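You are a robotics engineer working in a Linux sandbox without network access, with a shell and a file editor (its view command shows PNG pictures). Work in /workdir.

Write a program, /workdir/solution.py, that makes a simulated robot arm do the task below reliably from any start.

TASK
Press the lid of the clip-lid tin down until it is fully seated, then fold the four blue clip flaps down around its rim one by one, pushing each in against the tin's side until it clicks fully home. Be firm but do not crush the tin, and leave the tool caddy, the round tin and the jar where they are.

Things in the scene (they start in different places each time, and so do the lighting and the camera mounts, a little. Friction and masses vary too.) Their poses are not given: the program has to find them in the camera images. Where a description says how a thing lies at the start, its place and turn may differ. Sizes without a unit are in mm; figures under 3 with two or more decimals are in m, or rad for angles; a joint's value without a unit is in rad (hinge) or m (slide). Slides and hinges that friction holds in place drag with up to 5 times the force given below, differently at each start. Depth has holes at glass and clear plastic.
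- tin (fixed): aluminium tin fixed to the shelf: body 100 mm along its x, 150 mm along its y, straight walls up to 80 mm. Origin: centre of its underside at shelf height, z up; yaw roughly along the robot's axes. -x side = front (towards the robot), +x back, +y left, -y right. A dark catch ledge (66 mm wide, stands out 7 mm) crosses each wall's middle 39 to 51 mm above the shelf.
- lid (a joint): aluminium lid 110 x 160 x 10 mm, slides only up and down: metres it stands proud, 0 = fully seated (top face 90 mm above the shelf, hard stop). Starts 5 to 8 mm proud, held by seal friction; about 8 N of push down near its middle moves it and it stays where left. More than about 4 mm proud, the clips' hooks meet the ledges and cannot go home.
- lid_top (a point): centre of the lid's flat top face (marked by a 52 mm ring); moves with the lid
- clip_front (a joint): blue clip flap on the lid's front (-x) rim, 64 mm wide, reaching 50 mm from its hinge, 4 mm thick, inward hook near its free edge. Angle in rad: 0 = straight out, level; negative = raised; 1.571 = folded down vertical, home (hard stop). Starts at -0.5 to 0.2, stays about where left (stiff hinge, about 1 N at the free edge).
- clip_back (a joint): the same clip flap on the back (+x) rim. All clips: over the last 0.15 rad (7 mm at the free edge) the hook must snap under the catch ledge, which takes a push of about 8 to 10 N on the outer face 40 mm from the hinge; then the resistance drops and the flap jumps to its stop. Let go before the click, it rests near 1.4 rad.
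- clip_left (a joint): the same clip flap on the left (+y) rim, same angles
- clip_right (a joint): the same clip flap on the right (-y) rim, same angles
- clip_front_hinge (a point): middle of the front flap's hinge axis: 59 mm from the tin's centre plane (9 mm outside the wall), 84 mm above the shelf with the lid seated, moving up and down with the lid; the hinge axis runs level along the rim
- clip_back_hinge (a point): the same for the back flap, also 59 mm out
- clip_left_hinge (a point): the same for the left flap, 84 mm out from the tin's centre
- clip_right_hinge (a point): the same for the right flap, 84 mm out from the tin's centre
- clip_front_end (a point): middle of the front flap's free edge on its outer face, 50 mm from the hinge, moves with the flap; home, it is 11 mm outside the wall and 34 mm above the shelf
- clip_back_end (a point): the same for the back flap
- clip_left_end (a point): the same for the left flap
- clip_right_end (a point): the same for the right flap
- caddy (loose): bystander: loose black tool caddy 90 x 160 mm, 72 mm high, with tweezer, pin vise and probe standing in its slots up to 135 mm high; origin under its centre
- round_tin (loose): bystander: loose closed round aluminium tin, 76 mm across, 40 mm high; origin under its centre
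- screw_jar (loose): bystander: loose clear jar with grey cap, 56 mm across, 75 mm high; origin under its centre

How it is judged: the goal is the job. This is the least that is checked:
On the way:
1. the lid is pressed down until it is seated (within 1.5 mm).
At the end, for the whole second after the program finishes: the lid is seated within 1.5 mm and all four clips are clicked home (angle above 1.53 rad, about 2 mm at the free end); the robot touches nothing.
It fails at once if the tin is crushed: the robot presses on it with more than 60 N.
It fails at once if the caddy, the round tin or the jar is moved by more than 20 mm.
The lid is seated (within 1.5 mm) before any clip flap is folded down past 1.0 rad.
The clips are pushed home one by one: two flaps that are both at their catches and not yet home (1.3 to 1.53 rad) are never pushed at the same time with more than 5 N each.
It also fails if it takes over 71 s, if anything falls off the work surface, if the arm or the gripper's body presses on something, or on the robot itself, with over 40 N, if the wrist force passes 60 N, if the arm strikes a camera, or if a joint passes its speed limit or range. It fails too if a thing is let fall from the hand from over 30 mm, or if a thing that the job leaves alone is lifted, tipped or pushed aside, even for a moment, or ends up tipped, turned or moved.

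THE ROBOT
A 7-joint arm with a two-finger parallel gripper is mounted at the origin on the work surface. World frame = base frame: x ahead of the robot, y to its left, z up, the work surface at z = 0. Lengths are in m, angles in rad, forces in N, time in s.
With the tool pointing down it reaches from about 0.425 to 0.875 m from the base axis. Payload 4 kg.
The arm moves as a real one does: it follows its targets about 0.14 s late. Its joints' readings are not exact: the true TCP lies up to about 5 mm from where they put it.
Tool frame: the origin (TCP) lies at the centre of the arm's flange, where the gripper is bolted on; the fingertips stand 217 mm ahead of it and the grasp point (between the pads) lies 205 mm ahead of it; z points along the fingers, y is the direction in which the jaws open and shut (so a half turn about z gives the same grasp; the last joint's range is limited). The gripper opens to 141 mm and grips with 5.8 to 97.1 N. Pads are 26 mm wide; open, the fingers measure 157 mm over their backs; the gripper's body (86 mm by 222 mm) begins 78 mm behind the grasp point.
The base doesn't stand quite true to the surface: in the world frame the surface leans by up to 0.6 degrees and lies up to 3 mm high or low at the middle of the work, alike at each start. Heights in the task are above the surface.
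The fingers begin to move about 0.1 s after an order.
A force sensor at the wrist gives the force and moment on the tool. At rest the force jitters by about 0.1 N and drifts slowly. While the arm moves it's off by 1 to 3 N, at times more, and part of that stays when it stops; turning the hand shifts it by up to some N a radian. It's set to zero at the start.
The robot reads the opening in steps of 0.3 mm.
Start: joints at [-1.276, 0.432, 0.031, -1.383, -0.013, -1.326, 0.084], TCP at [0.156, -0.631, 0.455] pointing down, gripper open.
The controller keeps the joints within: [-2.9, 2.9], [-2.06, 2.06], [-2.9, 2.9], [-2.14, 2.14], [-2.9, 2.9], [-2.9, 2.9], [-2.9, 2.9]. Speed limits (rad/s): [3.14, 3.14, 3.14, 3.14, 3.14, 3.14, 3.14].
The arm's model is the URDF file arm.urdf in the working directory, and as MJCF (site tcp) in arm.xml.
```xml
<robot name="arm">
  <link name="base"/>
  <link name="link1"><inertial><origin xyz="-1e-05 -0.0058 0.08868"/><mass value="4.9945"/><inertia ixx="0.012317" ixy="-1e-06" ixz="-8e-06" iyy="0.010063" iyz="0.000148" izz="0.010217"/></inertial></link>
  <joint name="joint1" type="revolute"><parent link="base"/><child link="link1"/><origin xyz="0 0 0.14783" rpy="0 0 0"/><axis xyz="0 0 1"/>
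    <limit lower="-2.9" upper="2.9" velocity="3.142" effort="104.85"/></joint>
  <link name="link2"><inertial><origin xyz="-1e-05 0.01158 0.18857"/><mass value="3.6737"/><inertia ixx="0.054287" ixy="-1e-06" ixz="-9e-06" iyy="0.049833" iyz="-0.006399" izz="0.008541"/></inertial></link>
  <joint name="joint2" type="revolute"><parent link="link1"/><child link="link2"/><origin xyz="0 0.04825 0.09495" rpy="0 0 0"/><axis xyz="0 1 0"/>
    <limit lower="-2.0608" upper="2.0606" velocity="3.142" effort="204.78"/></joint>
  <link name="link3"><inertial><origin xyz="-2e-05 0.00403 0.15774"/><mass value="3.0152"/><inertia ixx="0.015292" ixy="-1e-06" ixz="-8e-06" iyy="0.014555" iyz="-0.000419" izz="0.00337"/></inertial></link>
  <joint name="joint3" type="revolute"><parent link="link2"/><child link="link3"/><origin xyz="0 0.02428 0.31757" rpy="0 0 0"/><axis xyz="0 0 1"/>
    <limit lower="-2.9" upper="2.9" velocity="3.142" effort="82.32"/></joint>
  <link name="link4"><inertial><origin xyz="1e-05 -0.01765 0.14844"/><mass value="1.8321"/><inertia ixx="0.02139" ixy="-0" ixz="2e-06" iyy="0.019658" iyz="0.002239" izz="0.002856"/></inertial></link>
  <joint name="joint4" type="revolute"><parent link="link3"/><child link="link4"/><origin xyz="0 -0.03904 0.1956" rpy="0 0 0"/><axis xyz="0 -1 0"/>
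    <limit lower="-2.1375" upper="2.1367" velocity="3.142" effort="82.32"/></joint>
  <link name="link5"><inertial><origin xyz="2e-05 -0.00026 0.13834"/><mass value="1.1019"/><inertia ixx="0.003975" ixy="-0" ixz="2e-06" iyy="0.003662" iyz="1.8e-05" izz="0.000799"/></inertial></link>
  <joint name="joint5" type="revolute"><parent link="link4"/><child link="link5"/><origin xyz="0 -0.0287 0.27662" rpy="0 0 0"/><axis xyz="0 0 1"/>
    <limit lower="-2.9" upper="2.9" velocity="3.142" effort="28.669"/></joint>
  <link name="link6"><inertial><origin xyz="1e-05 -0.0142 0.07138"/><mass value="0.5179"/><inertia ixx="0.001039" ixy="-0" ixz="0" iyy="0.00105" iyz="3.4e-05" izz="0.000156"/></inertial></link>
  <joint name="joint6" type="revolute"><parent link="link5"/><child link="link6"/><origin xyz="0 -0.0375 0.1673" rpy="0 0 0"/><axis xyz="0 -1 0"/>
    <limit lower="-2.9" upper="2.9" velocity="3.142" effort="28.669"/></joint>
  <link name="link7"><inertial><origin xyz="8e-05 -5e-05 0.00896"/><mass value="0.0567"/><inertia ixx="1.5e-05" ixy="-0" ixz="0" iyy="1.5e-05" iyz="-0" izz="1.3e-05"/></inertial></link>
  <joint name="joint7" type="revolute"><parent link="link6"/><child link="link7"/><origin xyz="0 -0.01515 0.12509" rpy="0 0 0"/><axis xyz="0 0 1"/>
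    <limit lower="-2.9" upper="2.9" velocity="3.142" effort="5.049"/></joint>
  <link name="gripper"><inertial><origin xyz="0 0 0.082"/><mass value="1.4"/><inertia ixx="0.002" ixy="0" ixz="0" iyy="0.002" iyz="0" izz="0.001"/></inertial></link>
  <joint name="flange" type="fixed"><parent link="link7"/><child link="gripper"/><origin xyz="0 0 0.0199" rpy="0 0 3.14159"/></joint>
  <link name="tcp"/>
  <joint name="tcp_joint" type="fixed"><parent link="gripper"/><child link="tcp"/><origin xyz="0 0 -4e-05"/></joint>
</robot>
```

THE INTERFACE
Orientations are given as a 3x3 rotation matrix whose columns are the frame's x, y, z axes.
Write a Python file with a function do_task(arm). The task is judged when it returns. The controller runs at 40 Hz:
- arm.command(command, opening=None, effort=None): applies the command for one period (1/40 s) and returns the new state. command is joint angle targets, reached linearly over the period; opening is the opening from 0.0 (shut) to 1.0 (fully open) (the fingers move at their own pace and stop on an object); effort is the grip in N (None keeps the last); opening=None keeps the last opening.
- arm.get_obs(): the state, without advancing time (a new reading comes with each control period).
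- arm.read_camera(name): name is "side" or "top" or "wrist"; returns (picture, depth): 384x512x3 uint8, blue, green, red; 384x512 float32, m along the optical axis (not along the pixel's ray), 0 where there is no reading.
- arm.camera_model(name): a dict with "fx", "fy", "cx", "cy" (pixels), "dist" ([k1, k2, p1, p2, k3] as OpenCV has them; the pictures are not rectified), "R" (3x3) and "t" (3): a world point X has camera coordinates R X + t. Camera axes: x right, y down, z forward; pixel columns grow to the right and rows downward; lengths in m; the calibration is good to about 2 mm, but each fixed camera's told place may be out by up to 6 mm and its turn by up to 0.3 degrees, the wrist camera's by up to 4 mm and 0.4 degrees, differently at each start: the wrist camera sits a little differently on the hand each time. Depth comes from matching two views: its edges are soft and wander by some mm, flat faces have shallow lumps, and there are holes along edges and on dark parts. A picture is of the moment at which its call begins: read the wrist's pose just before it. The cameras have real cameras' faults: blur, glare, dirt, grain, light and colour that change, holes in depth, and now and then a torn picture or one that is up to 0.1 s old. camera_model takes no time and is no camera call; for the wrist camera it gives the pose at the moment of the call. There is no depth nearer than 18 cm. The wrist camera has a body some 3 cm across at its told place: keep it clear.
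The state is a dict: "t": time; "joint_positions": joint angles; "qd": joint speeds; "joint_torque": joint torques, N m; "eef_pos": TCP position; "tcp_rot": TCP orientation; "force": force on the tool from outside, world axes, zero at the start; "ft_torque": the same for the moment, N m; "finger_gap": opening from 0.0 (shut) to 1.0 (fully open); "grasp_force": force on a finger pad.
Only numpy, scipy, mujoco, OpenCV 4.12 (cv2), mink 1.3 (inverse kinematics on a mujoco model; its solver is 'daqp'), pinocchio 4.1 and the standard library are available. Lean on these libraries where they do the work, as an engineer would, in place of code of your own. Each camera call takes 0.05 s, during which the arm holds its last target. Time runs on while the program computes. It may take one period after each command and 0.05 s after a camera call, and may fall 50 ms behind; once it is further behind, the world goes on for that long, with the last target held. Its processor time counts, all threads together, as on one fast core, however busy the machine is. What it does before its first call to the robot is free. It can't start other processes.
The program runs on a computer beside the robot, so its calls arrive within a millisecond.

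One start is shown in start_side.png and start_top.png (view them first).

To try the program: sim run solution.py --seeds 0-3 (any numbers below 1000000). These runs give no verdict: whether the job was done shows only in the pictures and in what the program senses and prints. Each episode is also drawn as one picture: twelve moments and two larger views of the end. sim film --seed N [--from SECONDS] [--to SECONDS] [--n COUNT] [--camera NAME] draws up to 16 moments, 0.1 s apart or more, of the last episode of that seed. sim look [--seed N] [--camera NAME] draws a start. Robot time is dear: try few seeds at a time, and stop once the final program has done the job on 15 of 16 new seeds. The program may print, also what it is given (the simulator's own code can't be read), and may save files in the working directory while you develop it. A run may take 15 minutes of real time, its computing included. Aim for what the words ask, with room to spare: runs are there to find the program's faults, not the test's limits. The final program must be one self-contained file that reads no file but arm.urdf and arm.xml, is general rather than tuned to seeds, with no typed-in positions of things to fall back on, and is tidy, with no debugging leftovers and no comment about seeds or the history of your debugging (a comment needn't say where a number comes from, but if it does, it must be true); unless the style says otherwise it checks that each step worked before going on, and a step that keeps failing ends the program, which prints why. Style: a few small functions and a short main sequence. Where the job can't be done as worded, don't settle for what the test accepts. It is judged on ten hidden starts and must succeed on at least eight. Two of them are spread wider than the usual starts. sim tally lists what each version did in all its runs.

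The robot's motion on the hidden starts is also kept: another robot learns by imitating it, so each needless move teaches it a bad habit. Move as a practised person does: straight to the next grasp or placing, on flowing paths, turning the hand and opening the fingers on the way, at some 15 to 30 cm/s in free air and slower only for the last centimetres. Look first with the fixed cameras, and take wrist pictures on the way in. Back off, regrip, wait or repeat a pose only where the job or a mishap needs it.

View /workdir/start_side.png

View /workdir/start_top.png

```bash
cd /workdir; ls -la; cat arm.xml; sim --help; sim run --help; sim film --help; sim look --help; nproc
```

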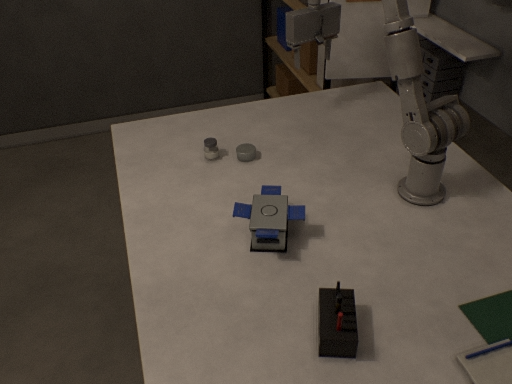

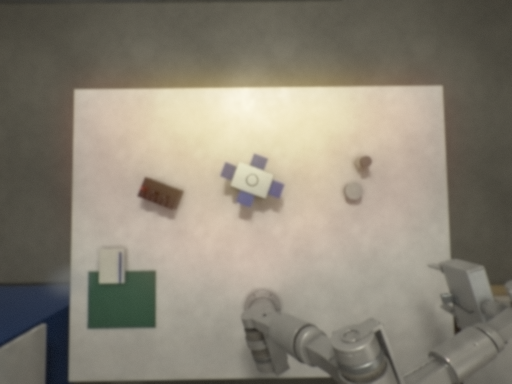

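```text
total 452
drwxr-xr-x  3 agent agent   4096 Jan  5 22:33 .
drwxr-xr-x 23 root  root    4096 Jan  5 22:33 ..
-rw-r--r--  1 agent agent   3472 Jan  1  1970 arm.urdf
-rw-r--r--  1 agent agent   2414 Jan  1  1970 arm.xml
drwxr-xr-x  2 agent agent   4096 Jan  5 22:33 pics
-rw-r--r--  1 agent agent 245343 Jan  1  1970 start_side.png
-rw-r--r--  1 agent agent 195614 Jan  1  1970 start_top.png
<mujoco model="arm">
  <compiler angle="radian" eulerseq="XYZ"/>
  <worldbody>
    <body name="link1" pos="0 0 0.14783" euler="0 0 0">
      <joint name="joint1" axis="0 0 1" range="-2.9 2.9" armature="0.595"/>
      <inertial pos="-1e-05 -0.0058 0.08868" mass="4.9945" fullinertia="0.012317 0.010063 0.010217 -1e-06 -8e-06 0.000148"/>
      <body name="link2" pos="0 0.04825 0.09495" euler="0 0 0">
        <joint name="joint2" axis="0 1 0" range="-2.0608 2.0606" armature="1.11"/>
        <inertial pos="-1e-05 0.01158 0.18857" mass="3.6737" fullinertia="0.054287 0.049833 0.008541 -1e-06 -9e-06 -0.006399"/>
        <body name="link3" pos="0 0.02428 0.31757" euler="0 0 0">
          <joint name="joint3" axis="0 0 1" range="-2.9 2.9" armature="0.304"/>
          <inertial pos="-2e-05 0.00403 0.15774" mass="3.0152" fullinertia="0.015292 0.014555 0.00337 -1e-06 -8e-06 -0.000419"/>
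          <body name="link4" pos="0 -0.03904 0.1956" euler="0 0 0">
            <joint name="joint4" axis="0 -1 0" range="-2.1375 2.1367" armature="0.303"/>
            <inertial pos="1e-05 -0.01765 0.14844" mass="1.8321" fullinertia="0.02139 0.019658 0.002856 -0 2e-06 0.002239"/>
            <body name="link5" pos="0 -0.0287 0.27662" euler="0 0 0">
              <joint name="joint5" axis="0 0 1" range="-2.9 2.9" armature="0.0449"/>
              <inertial pos="2e-05 -0.00026 0.13834" mass="1.1019" fullinertia="0.003975 0.003662 0.000799 -0 2e-06 1.8e-05"/>
              <body name="link6" pos="0 -0.0375 0.1673" euler="0 0 0">
                <joint name="joint6" axis="0 -1 0" range="-2.9 2.9" armature="0.0439"/>
                <inertial pos="1e-05 -0.0142 0.07138" mass="0.5179" fullinertia="0.001039 0.00105 0.000156 -0 0 3.4e-05"/>
                <body name="link7" pos="0 -0.01515 0.12509" euler="0 0 0">
                  <joint name="joint7" axis="0 0 1" range="-2.9 2.9" armature="0.00638"/>
                  <inertial pos="8e-05 -5e-05 0.00896" mass="0.0567" fullinertia="1.5e-05 1.5e-05 1.3e-05 -0 0 -0"/>
                  <body name="gripper" pos="0 0 0.0199" euler="0 0 3.14159">
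                    <inertial pos="0 0 0.082" mass="1.4" diaginertia="0.002 0.002 0.001"/>
                    <site name="tcp" pos="0 0 -4e-05"/>
                  </body>
                </body>
              </body>
            </body>
          </body>
        </body>
      </body>
    </body>
  </worldbody>
</mujoco>usage: sim [-h] {run,look,film,tally} ...

positional arguments:
  {run,look,film,tally}

options:
  -h, --help            show this help message and exit
usage: sim run [-h] [--seeds SEEDS] [--film] program

positional arguments:
  program

options:
  -h, --help     show this help message and exit
  --seeds SEEDS
  --film
usage: sim film [-h] [--seed SEED] [--from START] [--to STOP] [--n N]
                [--camera CAMERA]

options:
  -h, --help       show this help message and exit
  --seed SEED
  --from START
  --to STOP
  --n N
  --camera CAMERA
usage: sim look [-h] [--seed SEED] [--camera CAMERA]

options:
  -h, --help       show this help message and exit
  --seed SEED
  --camera CAMERA
4
```

```bash
cd /workdir; mkdir -p dev; cat > dev/grab.py <<'E'
import numpy as np, pickle, time
def do_task(arm):
    d={'obs':arm.get_obs()}
    for n in ['top','side','wrist']:
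        m=arm.camera_model(n); im,dp=arm.read_camera(n); d[n]=(m,im,dp)
        print(n,{k:np.round(v,3).tolist() for k,v in m.items()}, 'pos',-np.array(m['R']).T@m['t'])
    print(d['obs'])
    pickle.dump(d,open('/workdir/dev/g_%d.pkl'%int(time.time()*1000),'wb'))
E
sim run dev/grab.py --seeds 0-5; ls dev pics; sim look --seed 0 --camera wrist
```

```text
seed 0: ran (1.45 s)
  peaks (forces smoothed over 0.04 s; joint_speed as a share of its limit): {'wrist_N': 0.23, 'joint_speed': 0.0}
  printed:
    top {'fx': 277.589, 'fy': 277.589, 'cx': 257.548, 'cy': 188.236, 'dist': [0.0, 0.0, 0.0, 0.0, 0.0], 'R': [[-0.007, -1.0, -0.005], [-0.997, 0.008, -0.081], [0.081, 0.004, -0.997]], 't': [-0.005, 0.561, 1.192]} pos [ 0.46260668 -0.01431391  1.23350851]
    side {'fx': 482.773, 'fy': 482.773, 'cx': 269.9, 'cy': 203.553, 'dist': [-0.01, 0.0, 0.0, 0.0, 0.0], 'R': [[-0.962, 0.273, 0.016], [0.156, 0.597, -0.787], [-0.225, -0.754, -0.617]], 't': [0.535, -0.007, 1.662]} pos [0.88858814 1.11180226 1.0105289 ]
    wrist {'fx': 315.0, 'fy': 314.56, 'cx': 258.204, 'cy': 193.02, 'dist': [-0.055, 0.061, -0.0, 0.001, -0.021], 'R': [[-0.97, -0.243, -0.001], [-0.237, 0.946, 0.221], [-0.053, 0.214, -0.975]], 't': [-0.018, 0.604, 0.582]} pos [ 0.156564   -0.70073204  0.43428745]
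    {'t': 0.0, 'joint_positions': array([-1.27286633,  0.4325232 ,  0.03411152, -1.38815744, -0.01336892,
           -1.32357574,  0.08588854]), 'qd': array([ 0.00561511, -0.00037639, -0.00067518,  0.00069899, -0.00055961,
            0.00224676, -0.00039365]), 'joint_torque': array([ -0.23035575, -43.94105947,  -2.0580772 ,  14.71321054,
            -1.60849212,  -0.06874814,   0.05731576]), 'eef_pos': array([ 0.15909844, -0.62958206,  0.45303288]), 'tcp_rot': array([[ 2.43835830e-01, -9.69816404e-01,  4.80080916e-04],
           [-9.69813242e-01, -2.43833688e-01,  2.72187702e-03],
           [-2.52266108e-03, -1.12927997e-03, -9.99996180e-01]]), 'force': array([0., 0., 0.]), 'ft_torque': array([-0.00304669, -0.00197071, -0.00458271]), 'grasp_force': 0.0, 'finger_gap': 1.0000355821235412}
seed 1: ran (1.45 s)
  peaks (forces smoothed over 0.04 s; joint_speed as a share of its limit): {'wrist_N': 0.23, 'joint_speed': 0.0}
  printed:
    top {'fx': 277.589, 'fy': 277.589, 'cx': 257.548, 'cy': 188.236, 'dist': [0.0, 0.0, 0.0, 0.0, 0.0], 'R': [[-0.02, -1.0, -0.008], [-0.996, 0.021, -0.089], [0.09, 0.006, -0.996]], 't': [0.015, 0.555, 1.21]} pos [ 0.44415395 -0.00420545  1.25523934]
    side {'fx': 482.773, 'fy': 482.773, 'cx': 269.9, 'cy': 203.553, 'dist': [-0.01, 0.0, 0.0, 0.0, 0.0], 'R': [[-0.953, 0.301, -0.019], [0.201, 0.587, -0.784], [-0.225, -0.751, -0.621]], 't': [0.526, -0.036, 1.683]} pos [0.88775509 1.12636601 1.02611842]
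    wrist {'fx': 315.0, 'fy': 314.56, 'cx': 258.204, 'cy': 193.02, 'dist': [-0.055, 0.061, -0.0, 0.001, -0.021], 'R': [[-0.97, -0.243, -0.001], [-0.237, 0.946, 0.221], [-0.053, 0.214, -0.975]], 't': [-0.018, 0.604, 0.582]} pos [ 0.15655818 -0.70073293  0.43428576]
    {'t': 0.0, 'joint_positions': array([-1.27286486,  0.43252455,  0.03410947, -1.3881589 , -0.01336851,
           -1.32357185,  0.08588563]), 'qd': array([ 0.005722  , -0.00010494,  0.00071936,  0.00133132, -0.00046786,
            0.00169194, -0.00018424]), 'joint_torque': array([ -0.22317471, -43.88762574,  -2.03238965,  14.77681744,
            -1.56089402,  -0.04822584,   0.05647913]), 'eef_pos': array([ 0.15909854, -0.62958237,  0.45303144]), 'tcp_rot': array([[ 2.43838186e-01, -9.69815812e-01,  4.80041109e-04],
           [-9.69812652e-01, -2.43836045e-01,  2.72075206e-03],
           [-2.52157704e-03, -1.12897319e-03, -9.99996184e-01]]), 'force': array([0., 0., 0.]), 'ft_torque': array([ 0.00452227, -0.01034674,  0.00306119]), 'grasp_force': 0.0, 'finger_gap': 1.0000355821235412}
seed 2: ran (1.45 s)
  peaks (forces smoothed over 0.04 s; joint_speed as a share of its limit): {'wrist_N': 0.23, 'joint_speed': 0.0}
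  printed:
    top {'fx': 277.589, 'fy': 277.589, 'cx': 257.548, 'cy': 188.236, 'dist': [0.0, 0.0, 0.0, 0.0, 0.0], 'R': [[0.012, -1.0, 0.019], [-0.996, -0.014, -0.085], [0.085, -0.018, -0.996]], 't': [-0.018, 0.561, 1.219]} pos [0.45540221 0.01222254 1.26225853]
    side {'fx': 482.773, 'fy': 482.773, 'cx': 269.9, 'cy': 203.553, 'dist': [-0.01, 0.0, 0.0, 0.0, 0.0], 'R': [[-0.965, 0.264, 0.003], [0.163, 0.606, -0.779], [-0.208, -0.75, -0.627]], 't': [0.552, -0.012, 1.689]} pos [0.88474995 1.12929207 1.04833148]
    wrist {'fx': 315.0, 'fy': 314.56, 'cx': 258.204, 'cy': 193.02, 'dist': [-0.055, 0.061, -0.0, 0.001, -0.021], 'R': [[-0.97, -0.243, -0.001], [-0.237, 0.946, 0.221], [-0.053, 0.214, -0.975]], 't': [-0.018, 0.604, 0.582]} pos [ 0.15655323 -0.7007392   0.43428376]
    {'t': 0.0, 'joint_positions': array([-1.27286288,  0.4325246 ,  0.03411042, -1.38815758, -0.01337011,
           -1.32357067,  0.08588661]), 'qd': array([ 0.00680169,  0.0001867 ,  0.00036821,  0.00016612, -0.00055809,
            0.00131898, -0.00041019]), 'joint_torque': array([-2.31319716e-01, -4.39366718e+01, -2.11225061e+00,  1.47126277e+01,
           -1.59385338e+00, -6.51216722e-02, -4.81285532e-04]), 'eef_pos': array([ 0.15910022, -0.62958258,  0.45303202]), 'tcp_rot': array([[ 2.43840351e-01, -9.69815267e-01,  4.79744341e-04],
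           [-9.69812115e-01, -2.43838214e-01,  2.71804065e-03],
           [-2.51901732e-03, -1.12802986e-03, -9.99996191e-01]]), 'force': array([0., 0., 0.]), 'ft_torque': array([ 0.00113892,  0.0059418 , -0.00323613]), 'grasp_force': 0.0, 'finger_gap': 1.0000355821235412}
seed 3: ran (1.45 s)
  peaks (forces smoothed over 0.04 s; joint_speed as a share of its limit): {'wrist_N': 0.23, 'joint_speed': 0.0}
  printed:
    top {'fx': 277.589, 'fy': 277.589, 'cx': 257.548, 'cy': 188.236, 'dist': [0.0, 0.0, 0.0, 0.0, 0.0], 'R': [[0.023, -1.0, -0.016], [-0.998, -0.023, -0.056], [0.056, 0.017, -0.998]], 't': [0.005, 0.539, 1.233]} pos [ 0.46948701 -0.00376722  1.26087728]
    side {'fx': 482.773, 'fy': 482.773, 'cx': 269.9, 'cy': 203.553, 'dist': [-0.01, 0.0, 0.0, 0.0, 0.0], 'R': [[-0.963, 0.271, 0.005], [0.159, 0.579, -0.8], [-0.22, -0.769, -0.6]], 't': [0.523, 0.014, 1.671]} pos [0.86813259 1.1356516  1.01132966]
    wrist {'fx': 315.0, 'fy': 314.56, 'cx': 258.204, 'cy': 193.02, 'dist': [-0.055, 0.061, -0.0, 0.001, -0.021], 'R': [[-0.97, -0.243, -0.001], [-0.237, 0.946, 0.221], [-0.053, 0.214, -0.975]], 't': [-0.018, 0.604, 0.582]} pos [ 0.15656063 -0.70073282  0.43428645]
    {'t': 0.0, 'joint_positions': array([-1.27286431,  0.43252434,  0.03410895, -1.38815774, -0.01336653,
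           -1.32357263,  0.08588707]), 'qd': array([ 0.00642016,  0.00033096, -0.00021407,  0.0003363 , -0.00091222,
            0.00069238, -0.00050551]), 'joint_torque': array([-1.77070533e-01, -4.39138538e+01, -2.08435344e+00,  1.46638292e+01,
           -1.59524256e+00, -3.41073836e-02,  6.76309848e-02]), 'eef_pos': array([ 0.15909891, -0.62958232,  0.453032  ]), 'tcp_rot': array([[ 2.43836377e-01, -9.69816266e-01,  4.81830616e-04],
           [-9.69813108e-01, -2.43834231e-01,  2.72074399e-03],
           [-2.52113498e-03, -1.13070200e-03, -9.99996183e-01]]), 'force': array([0., 0., 0.]), 'ft_torque': array([-0.00300976, -0.00418412, -0.00639824]), 'grasp_force': 0.0, 'finger_gap': 1.0000355821235412}
seed 4: ran (1.45 s)
  peaks (forces smoothed over 0.04 s; joint_speed as a share of its limit): {'wrist_N': 0.23, 'joint_speed': 0.0}
  printed:
    top {'fx': 277.589, 'fy': 277.589, 'cx': 257.548, 'cy': 188.236, 'dist': [0.0, 0.0, 0.0, 0.0, 0.0], 'R': [[0.013, -1.0, -0.024], [-0.995, -0.011, -0.096], [0.095, 0.025, -0.995]], 't': [0.007, 0.564, 1.208]} pos [ 0.44669932 -0.01653969  1.25623369]
    side {'fx': 482.773, 'fy': 482.773, 'cx': 269.9, 'cy': 203.553, 'dist': [-0.01, 0.0, 0.0, 0.0, 0.0], 'R': [[-0.95, 0.312, 0.007], [0.189, 0.593, -0.783], [-0.248, -0.742, -0.622]], 't': [0.508, -0.007, 1.687]} pos [0.90301222 1.09800162 1.04029562]
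    wrist {'fx': 315.0, 'fy': 314.56, 'cx': 258.204, 'cy': 193.02, 'dist': [-0.055, 0.061, -0.0, 0.001, -0.021], 'R': [[-0.97, -0.243, -0.001], [-0.237, 0.946, 0.221], [-0.053, 0.214, -0.975]], 't': [-0.018, 0.604, 0.582]} pos [ 0.15655745 -0.70073192  0.43428565]
    {'t': 0.0, 'joint_positions': array([-1.27286452,  0.43252461,  0.03411   , -1.38815656, -0.0133682 ,
           -1.32357273,  0.08588388]), 'qd': array([ 0.00613472, -0.00039826, -0.00040539,  0.00087138, -0.00063188,
            0.0009907 , -0.0005074 ]), 'joint_torque': array([-2.12144088e-01, -4.39799160e+01, -2.10387987e+00,  1.47224268e+01,
           -1.61955023e+00,  5.22277045e-03, -1.34256044e-02]), 'eef_pos': array([ 0.15909921, -0.62958272,  0.45303237]), 'tcp_rot': array([[ 2.43840582e-01, -9.69815209e-01,  4.80984683e-04],
           [-9.69812053e-01, -2.43838440e-01,  2.71958779e-03],
           [-2.52021504e-03, -1.12961061e-03, -9.99996186e-01]]), 'force': array([0., 0., 0.]), 'ft_torque': array([ 0.0118842 , -0.00853573,  0.01276227]), 'grasp_force': 0.0, 'finger_gap': 1.0000355821235412}
seed 5: ran (1.45 s)
  peaks (forces smoothed over 0.04 s; joint_speed as a share of its limit): {'wrist_N': 0.23, 'joint_speed': 0.0}
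  printed:
    top {'fx': 277.589, 'fy': 277.589, 'cx': 257.548, 'cy': 188.236, 'dist': [0.0, 0.0, 0.0, 0.0, 0.0], 'R': [[-0.016, -1.0, 0.011], [-0.997, 0.015, -0.075], [0.075, -0.012, -0.997]], 't': [0.001, 0.548, 1.207]} pos [0.45595069 0.00710721 1.24510318]
    side {'fx': 482.773, 'fy': 482.773, 'cx': 269.9, 'cy': 203.553, 'dist': [-0.01, 0.0, 0.0, 0.0, 0.0], 'R': [[-0.956, 0.291, -0.021], [0.195, 0.583, -0.789], [-0.217, -0.758, -0.614]], 't': [0.527, -0.013, 1.674]} pos [0.87007171 1.12378664 1.03003955]
    wrist {'fx': 315.0, 'fy': 314.56, 'cx': 258.204, 'cy': 193.02, 'dist': [-0.055, 0.061, -0.0, 0.001, -0.021], 'R': [[-0.97, -0.243, -0.001], [-0.237, 0.946, 0.221], [-0.053, 0.214, -0.975]], 't': [-0.018, 0.604, 0.582]} pos [ 0.15655696 -0.70073843  0.43428488]
    {'t': 0.0, 'joint_positions': array([-1.2728642 ,  0.43252305,  0.03410962, -1.38815999, -0.01336792,
           -1.32357458,  0.08588344]), 'qd': array([ 0.00598754, -0.00072159,  0.00015244,  0.0006876 , -0.00059003,
            0.00021524, -0.00093119]), 'joint_torque': array([ -0.189857  , -43.99289418,  -2.05490699,  14.63923395,
            -1.62919248,  -0.07839186,   0.07912127]), 'eef_pos': array([ 0.1590988 , -0.62958128,  0.45303191]), 'tcp_rot': array([[ 2.43840965e-01, -9.69815113e-01,  4.79837176e-04],
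           [-9.69811947e-01, -2.43838822e-01,  2.72312405e-03],
           [-2.52392393e-03, -1.12936102e-03, -9.99996177e-01]]), 'force': array([0., 0., 0.]), 'ft_torque': array([-0.00100435,  0.00268833,  0.00430942]), 'grasp_force': 0.0, 'finger_gap': 1.0000355821235412}
6 run
dev:
g_1799188454025.pkl
g_1799188454328.pkl
g_1799188454377.pkl
g_1799188454447.pkl
g_1799188456826.pkl
g_1799188456995.pkl
grab.py

pics:
picture: /workdir/pics/look_1.png
```

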